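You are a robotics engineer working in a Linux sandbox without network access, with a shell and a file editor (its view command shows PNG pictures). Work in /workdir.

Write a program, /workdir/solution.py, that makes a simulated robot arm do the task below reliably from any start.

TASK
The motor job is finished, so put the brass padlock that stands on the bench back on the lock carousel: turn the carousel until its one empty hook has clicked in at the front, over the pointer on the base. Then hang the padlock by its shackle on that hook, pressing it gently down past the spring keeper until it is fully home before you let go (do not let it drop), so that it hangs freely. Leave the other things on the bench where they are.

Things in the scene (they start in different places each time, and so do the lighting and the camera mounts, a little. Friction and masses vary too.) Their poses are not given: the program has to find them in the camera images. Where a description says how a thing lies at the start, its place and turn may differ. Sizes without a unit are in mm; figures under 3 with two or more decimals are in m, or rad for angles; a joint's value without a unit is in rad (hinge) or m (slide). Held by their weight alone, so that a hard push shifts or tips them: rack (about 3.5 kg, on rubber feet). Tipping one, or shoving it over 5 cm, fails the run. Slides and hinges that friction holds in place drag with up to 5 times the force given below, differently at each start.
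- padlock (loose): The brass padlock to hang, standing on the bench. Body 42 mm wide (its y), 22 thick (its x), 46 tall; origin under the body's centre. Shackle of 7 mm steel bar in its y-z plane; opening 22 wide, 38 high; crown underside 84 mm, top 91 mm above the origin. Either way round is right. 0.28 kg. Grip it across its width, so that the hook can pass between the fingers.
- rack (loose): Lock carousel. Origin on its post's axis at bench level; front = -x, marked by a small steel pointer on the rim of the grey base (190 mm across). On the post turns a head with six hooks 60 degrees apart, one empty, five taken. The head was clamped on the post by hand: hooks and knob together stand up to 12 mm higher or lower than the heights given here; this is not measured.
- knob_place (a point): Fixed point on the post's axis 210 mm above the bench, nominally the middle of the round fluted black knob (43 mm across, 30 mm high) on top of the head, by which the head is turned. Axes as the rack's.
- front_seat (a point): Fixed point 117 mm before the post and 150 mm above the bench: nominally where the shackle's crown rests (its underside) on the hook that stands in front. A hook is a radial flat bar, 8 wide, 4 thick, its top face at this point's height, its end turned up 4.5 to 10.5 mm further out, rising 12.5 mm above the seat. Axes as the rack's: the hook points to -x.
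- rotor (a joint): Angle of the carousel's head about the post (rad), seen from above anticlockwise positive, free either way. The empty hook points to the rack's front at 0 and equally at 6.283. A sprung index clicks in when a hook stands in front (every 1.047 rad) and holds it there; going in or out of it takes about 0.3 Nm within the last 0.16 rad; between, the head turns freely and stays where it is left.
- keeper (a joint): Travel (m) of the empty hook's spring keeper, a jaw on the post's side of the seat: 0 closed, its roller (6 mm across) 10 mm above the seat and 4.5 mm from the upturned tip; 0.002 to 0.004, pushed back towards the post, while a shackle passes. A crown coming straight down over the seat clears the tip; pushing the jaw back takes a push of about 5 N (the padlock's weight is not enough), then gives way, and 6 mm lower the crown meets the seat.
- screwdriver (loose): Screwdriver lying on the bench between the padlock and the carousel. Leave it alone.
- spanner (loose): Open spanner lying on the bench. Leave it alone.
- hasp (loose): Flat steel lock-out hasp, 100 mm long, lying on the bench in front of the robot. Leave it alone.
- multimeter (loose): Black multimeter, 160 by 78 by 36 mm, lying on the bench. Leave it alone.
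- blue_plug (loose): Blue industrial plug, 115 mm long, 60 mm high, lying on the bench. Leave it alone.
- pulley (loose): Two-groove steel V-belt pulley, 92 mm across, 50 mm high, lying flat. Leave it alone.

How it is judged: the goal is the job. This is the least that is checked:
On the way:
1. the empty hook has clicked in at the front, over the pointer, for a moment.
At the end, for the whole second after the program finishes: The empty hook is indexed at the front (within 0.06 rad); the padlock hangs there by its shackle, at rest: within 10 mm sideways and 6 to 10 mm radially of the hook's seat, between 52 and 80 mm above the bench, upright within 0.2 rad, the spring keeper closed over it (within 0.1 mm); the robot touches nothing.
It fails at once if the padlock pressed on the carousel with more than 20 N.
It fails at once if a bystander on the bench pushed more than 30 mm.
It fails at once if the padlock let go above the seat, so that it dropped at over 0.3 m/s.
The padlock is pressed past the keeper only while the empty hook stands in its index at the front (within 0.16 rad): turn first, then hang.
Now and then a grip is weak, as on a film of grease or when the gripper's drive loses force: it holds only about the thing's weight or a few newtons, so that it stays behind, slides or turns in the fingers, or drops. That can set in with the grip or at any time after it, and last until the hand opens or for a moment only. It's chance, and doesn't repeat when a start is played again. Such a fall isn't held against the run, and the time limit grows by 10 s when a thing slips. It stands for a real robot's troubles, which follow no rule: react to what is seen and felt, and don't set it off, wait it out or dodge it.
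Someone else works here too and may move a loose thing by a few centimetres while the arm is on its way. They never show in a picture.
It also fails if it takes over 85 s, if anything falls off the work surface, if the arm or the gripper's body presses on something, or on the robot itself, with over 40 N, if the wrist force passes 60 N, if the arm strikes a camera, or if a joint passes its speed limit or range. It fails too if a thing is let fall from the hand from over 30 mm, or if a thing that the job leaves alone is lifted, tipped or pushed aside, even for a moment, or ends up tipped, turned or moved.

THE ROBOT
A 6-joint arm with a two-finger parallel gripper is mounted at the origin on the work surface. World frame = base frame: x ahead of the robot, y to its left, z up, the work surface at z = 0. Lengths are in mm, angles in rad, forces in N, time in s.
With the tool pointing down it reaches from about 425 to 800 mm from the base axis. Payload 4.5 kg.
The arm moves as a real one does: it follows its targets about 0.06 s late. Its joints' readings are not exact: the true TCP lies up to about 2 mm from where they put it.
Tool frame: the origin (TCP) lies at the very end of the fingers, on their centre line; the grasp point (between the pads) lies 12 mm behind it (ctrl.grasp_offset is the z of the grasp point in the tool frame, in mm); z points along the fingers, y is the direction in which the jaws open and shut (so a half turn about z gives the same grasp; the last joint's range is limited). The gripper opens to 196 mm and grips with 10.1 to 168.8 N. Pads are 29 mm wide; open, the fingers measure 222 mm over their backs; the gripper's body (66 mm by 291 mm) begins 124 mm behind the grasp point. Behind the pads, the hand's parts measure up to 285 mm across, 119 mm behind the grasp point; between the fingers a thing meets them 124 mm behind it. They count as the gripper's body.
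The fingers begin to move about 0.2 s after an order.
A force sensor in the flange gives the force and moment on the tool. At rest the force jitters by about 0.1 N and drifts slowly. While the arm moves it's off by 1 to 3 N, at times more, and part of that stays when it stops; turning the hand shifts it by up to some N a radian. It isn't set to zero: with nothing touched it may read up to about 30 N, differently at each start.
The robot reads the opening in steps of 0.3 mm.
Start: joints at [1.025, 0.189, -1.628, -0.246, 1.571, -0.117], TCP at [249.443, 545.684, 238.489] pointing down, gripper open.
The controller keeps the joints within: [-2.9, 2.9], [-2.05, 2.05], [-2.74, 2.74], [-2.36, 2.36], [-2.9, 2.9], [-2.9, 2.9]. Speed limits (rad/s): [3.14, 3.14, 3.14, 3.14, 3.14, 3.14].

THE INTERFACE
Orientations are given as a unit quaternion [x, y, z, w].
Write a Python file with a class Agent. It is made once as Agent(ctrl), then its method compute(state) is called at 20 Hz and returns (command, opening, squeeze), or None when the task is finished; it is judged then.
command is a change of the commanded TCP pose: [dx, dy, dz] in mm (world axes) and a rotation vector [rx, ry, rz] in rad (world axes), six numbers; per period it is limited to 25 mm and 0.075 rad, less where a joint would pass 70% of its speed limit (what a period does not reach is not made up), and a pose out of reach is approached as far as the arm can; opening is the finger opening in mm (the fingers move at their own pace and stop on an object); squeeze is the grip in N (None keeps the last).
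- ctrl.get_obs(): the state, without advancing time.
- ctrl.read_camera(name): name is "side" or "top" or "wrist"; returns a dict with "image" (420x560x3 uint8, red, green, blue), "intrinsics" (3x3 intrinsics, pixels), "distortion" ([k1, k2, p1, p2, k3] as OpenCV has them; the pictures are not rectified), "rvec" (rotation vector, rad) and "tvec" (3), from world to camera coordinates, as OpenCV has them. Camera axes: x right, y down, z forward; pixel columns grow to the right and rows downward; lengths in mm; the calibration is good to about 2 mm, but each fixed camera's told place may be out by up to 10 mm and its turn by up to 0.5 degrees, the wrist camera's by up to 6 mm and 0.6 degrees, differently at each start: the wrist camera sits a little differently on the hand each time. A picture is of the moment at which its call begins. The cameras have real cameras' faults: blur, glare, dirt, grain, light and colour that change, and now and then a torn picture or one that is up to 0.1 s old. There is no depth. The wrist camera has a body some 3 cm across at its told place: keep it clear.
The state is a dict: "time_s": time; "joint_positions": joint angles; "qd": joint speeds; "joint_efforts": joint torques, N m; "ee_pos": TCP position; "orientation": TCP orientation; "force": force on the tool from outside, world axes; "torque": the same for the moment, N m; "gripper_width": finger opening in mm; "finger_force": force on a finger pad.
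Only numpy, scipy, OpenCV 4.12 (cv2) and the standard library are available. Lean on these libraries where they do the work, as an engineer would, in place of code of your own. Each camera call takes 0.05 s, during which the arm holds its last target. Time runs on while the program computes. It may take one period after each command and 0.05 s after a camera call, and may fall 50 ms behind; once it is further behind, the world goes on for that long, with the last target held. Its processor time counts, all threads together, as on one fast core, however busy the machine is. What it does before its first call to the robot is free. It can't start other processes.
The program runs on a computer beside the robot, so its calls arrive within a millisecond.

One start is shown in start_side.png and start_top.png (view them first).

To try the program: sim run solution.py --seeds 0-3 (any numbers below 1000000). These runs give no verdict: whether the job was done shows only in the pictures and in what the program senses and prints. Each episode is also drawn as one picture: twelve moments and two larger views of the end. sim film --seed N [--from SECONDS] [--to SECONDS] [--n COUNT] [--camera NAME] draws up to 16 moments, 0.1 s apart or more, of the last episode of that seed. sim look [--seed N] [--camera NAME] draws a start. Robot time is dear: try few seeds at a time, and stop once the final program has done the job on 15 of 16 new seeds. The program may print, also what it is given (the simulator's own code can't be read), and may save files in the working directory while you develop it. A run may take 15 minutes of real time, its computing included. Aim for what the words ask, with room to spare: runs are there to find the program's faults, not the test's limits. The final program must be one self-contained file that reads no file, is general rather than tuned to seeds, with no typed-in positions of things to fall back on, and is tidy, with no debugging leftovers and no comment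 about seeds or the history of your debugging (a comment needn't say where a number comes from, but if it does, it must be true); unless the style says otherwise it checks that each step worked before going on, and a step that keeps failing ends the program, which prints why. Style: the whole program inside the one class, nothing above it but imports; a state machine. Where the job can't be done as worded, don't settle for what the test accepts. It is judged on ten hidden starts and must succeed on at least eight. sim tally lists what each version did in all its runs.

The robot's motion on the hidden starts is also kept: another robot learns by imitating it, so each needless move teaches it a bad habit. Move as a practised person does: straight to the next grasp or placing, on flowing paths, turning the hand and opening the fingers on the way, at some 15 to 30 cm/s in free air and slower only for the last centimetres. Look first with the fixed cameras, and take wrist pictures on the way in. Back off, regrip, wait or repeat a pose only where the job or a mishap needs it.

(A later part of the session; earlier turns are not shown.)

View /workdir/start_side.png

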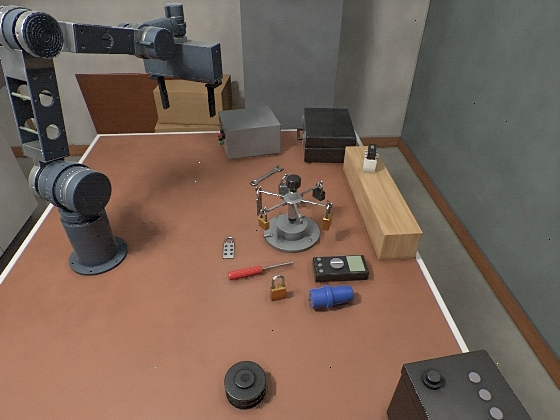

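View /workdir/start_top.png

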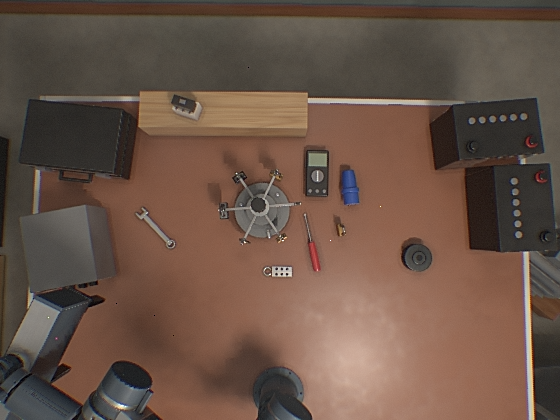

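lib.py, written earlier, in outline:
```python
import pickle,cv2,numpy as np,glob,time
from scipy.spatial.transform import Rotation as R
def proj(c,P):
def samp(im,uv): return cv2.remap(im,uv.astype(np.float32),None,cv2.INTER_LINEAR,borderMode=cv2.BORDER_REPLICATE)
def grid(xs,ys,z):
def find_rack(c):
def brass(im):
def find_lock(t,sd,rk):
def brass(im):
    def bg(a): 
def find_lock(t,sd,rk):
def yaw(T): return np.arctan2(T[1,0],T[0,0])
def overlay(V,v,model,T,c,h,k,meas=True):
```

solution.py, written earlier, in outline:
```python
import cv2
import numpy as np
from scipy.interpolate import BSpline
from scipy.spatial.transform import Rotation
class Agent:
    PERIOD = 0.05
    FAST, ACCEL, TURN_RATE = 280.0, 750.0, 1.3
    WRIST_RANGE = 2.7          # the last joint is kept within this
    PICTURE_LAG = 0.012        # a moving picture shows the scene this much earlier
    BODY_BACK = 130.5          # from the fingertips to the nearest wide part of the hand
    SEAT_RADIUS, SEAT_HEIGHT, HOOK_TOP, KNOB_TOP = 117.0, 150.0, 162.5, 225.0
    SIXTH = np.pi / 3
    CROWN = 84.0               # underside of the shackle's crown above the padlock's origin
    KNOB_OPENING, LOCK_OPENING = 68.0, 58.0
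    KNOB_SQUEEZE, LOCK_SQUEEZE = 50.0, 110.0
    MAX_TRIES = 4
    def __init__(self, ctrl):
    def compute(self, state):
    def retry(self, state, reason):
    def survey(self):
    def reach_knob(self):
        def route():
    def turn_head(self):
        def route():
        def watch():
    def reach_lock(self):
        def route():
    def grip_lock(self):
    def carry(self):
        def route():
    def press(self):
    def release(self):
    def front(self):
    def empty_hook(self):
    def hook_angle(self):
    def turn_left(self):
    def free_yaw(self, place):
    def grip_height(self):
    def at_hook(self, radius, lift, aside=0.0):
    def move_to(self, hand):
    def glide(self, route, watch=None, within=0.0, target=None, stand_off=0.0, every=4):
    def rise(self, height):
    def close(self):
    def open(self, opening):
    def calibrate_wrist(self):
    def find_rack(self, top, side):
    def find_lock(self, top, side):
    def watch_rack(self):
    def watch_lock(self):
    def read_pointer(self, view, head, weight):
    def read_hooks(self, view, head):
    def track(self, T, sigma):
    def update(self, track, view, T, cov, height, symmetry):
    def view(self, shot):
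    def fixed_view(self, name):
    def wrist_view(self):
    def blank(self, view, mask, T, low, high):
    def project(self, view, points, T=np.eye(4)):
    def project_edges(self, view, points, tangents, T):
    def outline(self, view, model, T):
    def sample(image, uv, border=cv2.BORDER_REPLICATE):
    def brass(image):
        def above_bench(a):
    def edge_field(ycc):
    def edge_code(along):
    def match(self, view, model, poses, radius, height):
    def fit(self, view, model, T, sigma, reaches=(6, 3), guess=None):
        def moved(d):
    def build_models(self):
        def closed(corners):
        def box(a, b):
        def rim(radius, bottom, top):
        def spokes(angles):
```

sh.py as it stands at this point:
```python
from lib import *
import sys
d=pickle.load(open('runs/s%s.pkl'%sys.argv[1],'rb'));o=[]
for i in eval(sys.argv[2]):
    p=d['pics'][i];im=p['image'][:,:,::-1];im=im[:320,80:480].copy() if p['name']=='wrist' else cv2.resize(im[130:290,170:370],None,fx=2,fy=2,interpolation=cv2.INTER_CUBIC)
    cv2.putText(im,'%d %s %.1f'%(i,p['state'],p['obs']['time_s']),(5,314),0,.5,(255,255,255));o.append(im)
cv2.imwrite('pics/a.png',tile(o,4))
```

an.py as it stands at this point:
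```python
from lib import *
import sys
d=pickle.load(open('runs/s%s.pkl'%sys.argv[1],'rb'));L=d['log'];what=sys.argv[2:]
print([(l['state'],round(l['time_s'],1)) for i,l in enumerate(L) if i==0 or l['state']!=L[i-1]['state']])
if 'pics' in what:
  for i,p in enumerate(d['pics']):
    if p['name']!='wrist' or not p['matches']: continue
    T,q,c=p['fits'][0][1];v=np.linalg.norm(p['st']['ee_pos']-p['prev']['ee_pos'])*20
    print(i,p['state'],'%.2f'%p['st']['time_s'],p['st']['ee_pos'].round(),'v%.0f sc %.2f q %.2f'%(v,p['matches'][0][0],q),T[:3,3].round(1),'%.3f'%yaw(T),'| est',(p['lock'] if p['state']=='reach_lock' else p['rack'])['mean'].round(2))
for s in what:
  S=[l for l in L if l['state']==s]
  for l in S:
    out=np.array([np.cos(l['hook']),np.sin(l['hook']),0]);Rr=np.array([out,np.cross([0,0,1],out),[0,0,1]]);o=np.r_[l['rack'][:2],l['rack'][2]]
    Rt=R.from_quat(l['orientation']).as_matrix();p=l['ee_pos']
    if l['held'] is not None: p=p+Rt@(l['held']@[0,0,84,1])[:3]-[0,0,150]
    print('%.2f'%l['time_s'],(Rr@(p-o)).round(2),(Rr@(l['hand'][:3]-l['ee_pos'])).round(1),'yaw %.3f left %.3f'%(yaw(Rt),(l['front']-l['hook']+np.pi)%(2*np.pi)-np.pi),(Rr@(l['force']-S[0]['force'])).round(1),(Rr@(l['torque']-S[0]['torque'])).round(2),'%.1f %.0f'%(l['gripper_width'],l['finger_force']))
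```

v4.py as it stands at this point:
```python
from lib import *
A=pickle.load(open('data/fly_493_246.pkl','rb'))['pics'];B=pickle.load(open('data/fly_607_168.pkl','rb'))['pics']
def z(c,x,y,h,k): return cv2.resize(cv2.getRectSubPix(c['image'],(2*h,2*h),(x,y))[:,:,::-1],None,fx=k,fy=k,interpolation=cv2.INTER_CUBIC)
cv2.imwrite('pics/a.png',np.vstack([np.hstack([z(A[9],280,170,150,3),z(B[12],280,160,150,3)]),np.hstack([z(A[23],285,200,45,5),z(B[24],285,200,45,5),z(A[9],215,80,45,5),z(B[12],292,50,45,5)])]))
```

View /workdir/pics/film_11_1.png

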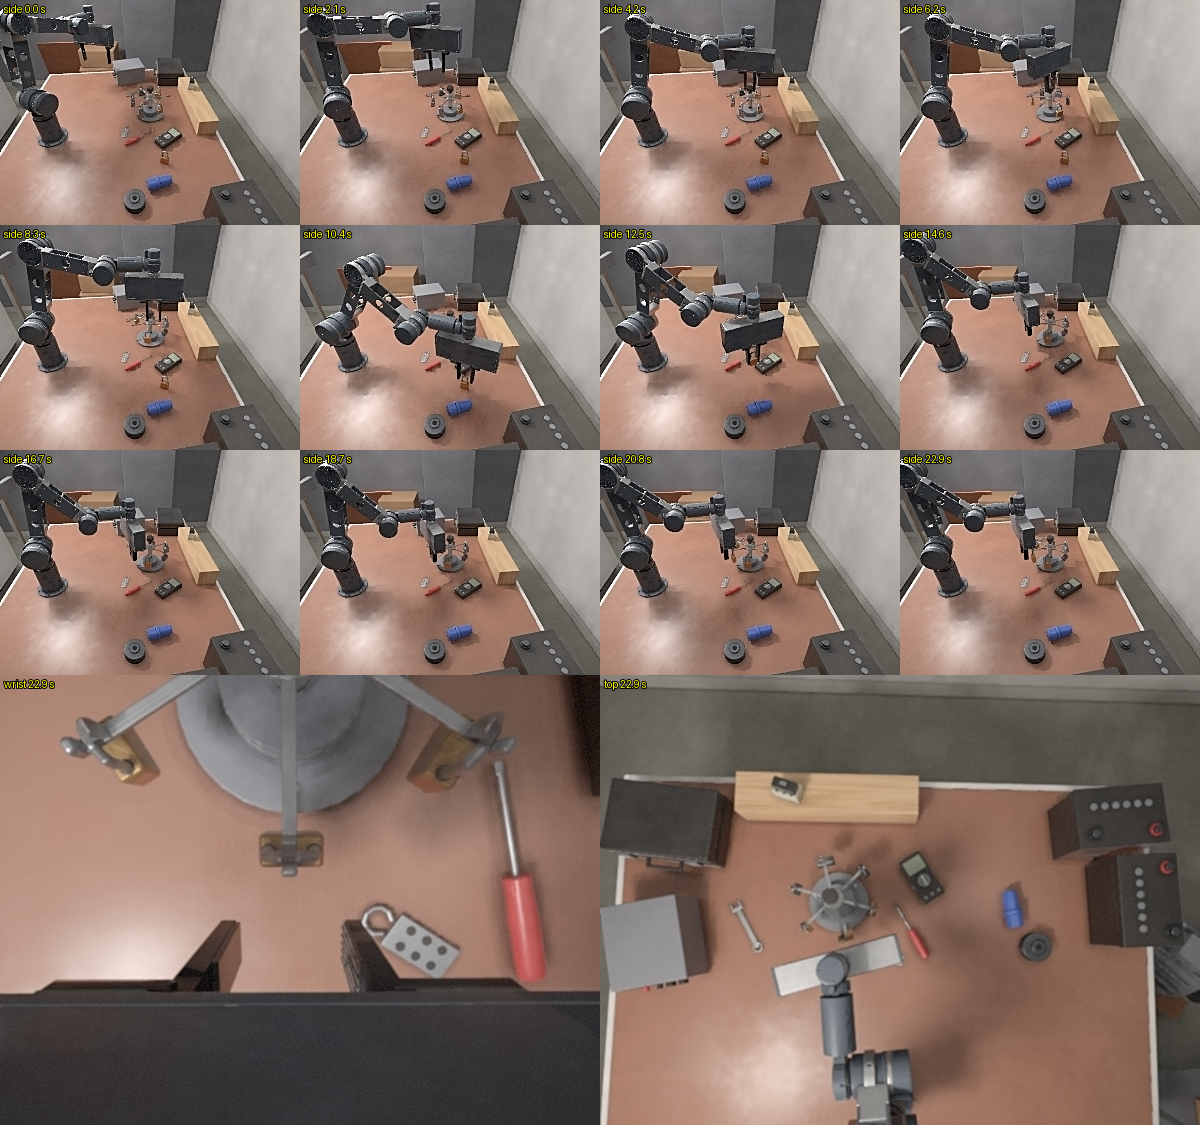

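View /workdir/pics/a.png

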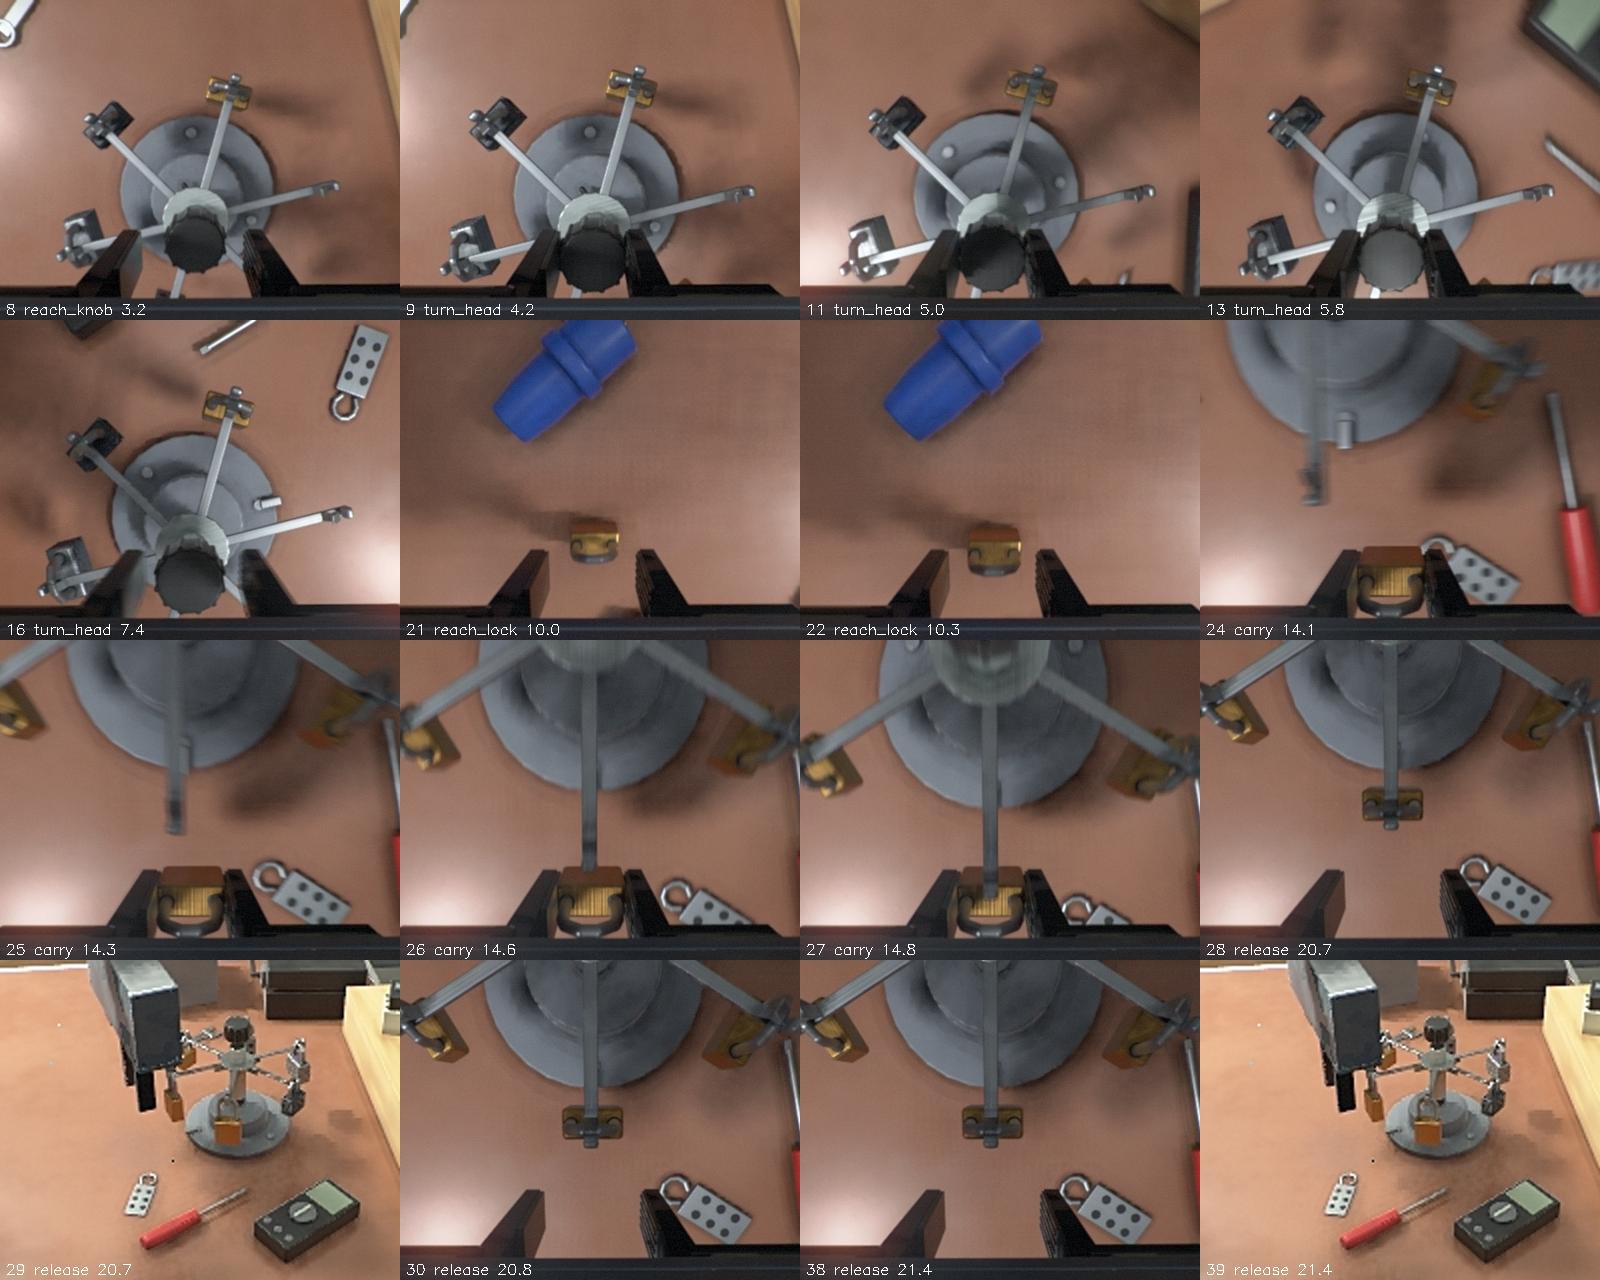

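```bash
cd /workdir; cat >> lib.py <<'E'
def replay(d,i,Agent,a=None):
    p=d['pics'][i]
    class C:
        grasp_offset=-11.5
        def get_obs(s): return p['st']
        def read_camera(s,n): return p
    if a is None: a=Agent(C())
    a.ctrl=C();a.mount=d['mount'];a.obs=p['obs'];a.previous=p['prev'];a.held=p['held'];a.rack=p['rack'];a.lock=p['lock'];a.hook_loads=list(d['loads']);a.front_votes=d['votes'].copy()
    a.hand=np.r_[a.obs['ee_pos'],a.heading(a.tool()),0]
    return a
E
cat > t8.py <<'E'
from lib import *
from solution import Agent
import sys
o=[]
for s in sys.argv[1:]:
  d=pickle.load(open('runs/s%s.pkl'%s,'rb'))
  for i,p in enumerate(d['pics']):
    if p['name']!='wrist' or p['state'] not in('carry','release'): continue
    a=replay(d,i,Agent);held=a.held;a.held=None;v=a.wrist_view()
    if p['state']=='carry':
        T0=v['tool']@held;T,q,c=a.fit(v,a.lock_model,T0,(3,1,5,0,.08,0),(6,3));m=a.lock_model
    else:
        T0=a.placed(np.r_[a.rack['mean'][:3],a.hook_angle()])@a.pose((117,0,66));T,q,c=a.fit(v,a.lock_model,T0,(3,3,6,.05,.05,.05),(6,3))
    D=np.linalg.inv(T0)@T;print(i,p['state'],'%.2f q %.2f'%(p['st']['time_s'],q),D[:3,3],cv2.Rodrigues(D[:3,:3])[0].ravel(),'crown',(D@[0,0,84,1])[:3],np.sqrt(np.diag(c)))
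    o.append(overlay(a,v,a.lock_model,T,a.project(v,[[0,0,40]],T)[0],50,4,False))
cv2.imwrite('pics/a.png',tile(o[:12],4))
E
python3 t8.py 1
```

View /workdir/pics/a.png

```text
23 carry 13.81 q 0.73 [ 1.062  0.382 -0.455] [0. 0. 0.] crown [ 1.069  0.382 83.545] [0.537 0.191 1.901 0.    0.005 0.   ]
24 carry 14.06 q 0.74 [ 0.753  0.385 -1.425] [ 0.    -0.002  0.   ] crown [ 0.595  0.385 82.574] [0.53  0.185 1.878 0.    0.005 0.   ]
25 carry 14.31 q 0.72 [ 1.008  0.43  -0.596] [-0. -0. -0.] crown [ 0.97   0.43  83.404] [0.541 0.186 1.914 0.    0.005 0.   ]
26 carry 14.56 q 0.59 [ 0.704  0.517 -1.277] [ 0.    -0.001 -0.   ] crown [ 0.599  0.517 82.723] [0.631 0.201 2.162 0.    0.006 0.   ]
27 carry 14.81 q 0.65 [1.136 0.663 0.184] [0.    0.002 0.   ] crown [ 1.292  0.663 84.184] [0.567 0.202 1.957 0.    0.006 0.   ]
28 release 20.66 q 0.56 [ 2.419 -0.512  1.382] [-0.002 -0.024 -0.   ] crown [ 0.382 -0.319 85.357] [0.222 0.565 1.598 0.011 0.004 0.008]
30 release 20.81 q 0.63 [ 1.265 -0.613  1.975] [-0.007 -0.001  0.01 ] crown [ 1.163 -0.037 85.973] [0.205 0.522 1.543 0.011 0.004 0.008]
32 release 20.96 q 0.62 [ 1.325 -0.462  2.08 ] [-0.003 -0.001  0.013] crown [ 1.279 -0.188 86.079] [0.205 0.52  1.543 0.01  0.004 0.008]
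34 release 21.11 q 0.60 [ 2.091 -0.566  1.992] [-0.006 -0.011 -0.003] crown [ 1.139 -0.062 85.985] [0.226 0.557 1.545 0.011 0.004 0.008]
36 release 21.26 q 0.59 [3.124 0.552 4.314] [ 0.021 -0.047 -0.009] crown [-0.803 -1.163 88.205] [0.197 0.603 1.574 0.012 0.004 0.008]
38 release 21.41 q 0.62 [3.209 0.748 3.74 ] [ 0.023 -0.047 -0.002] crown [-0.738 -1.205 87.625] [0.2   0.713 1.612 0.014 0.004 0.007]
```

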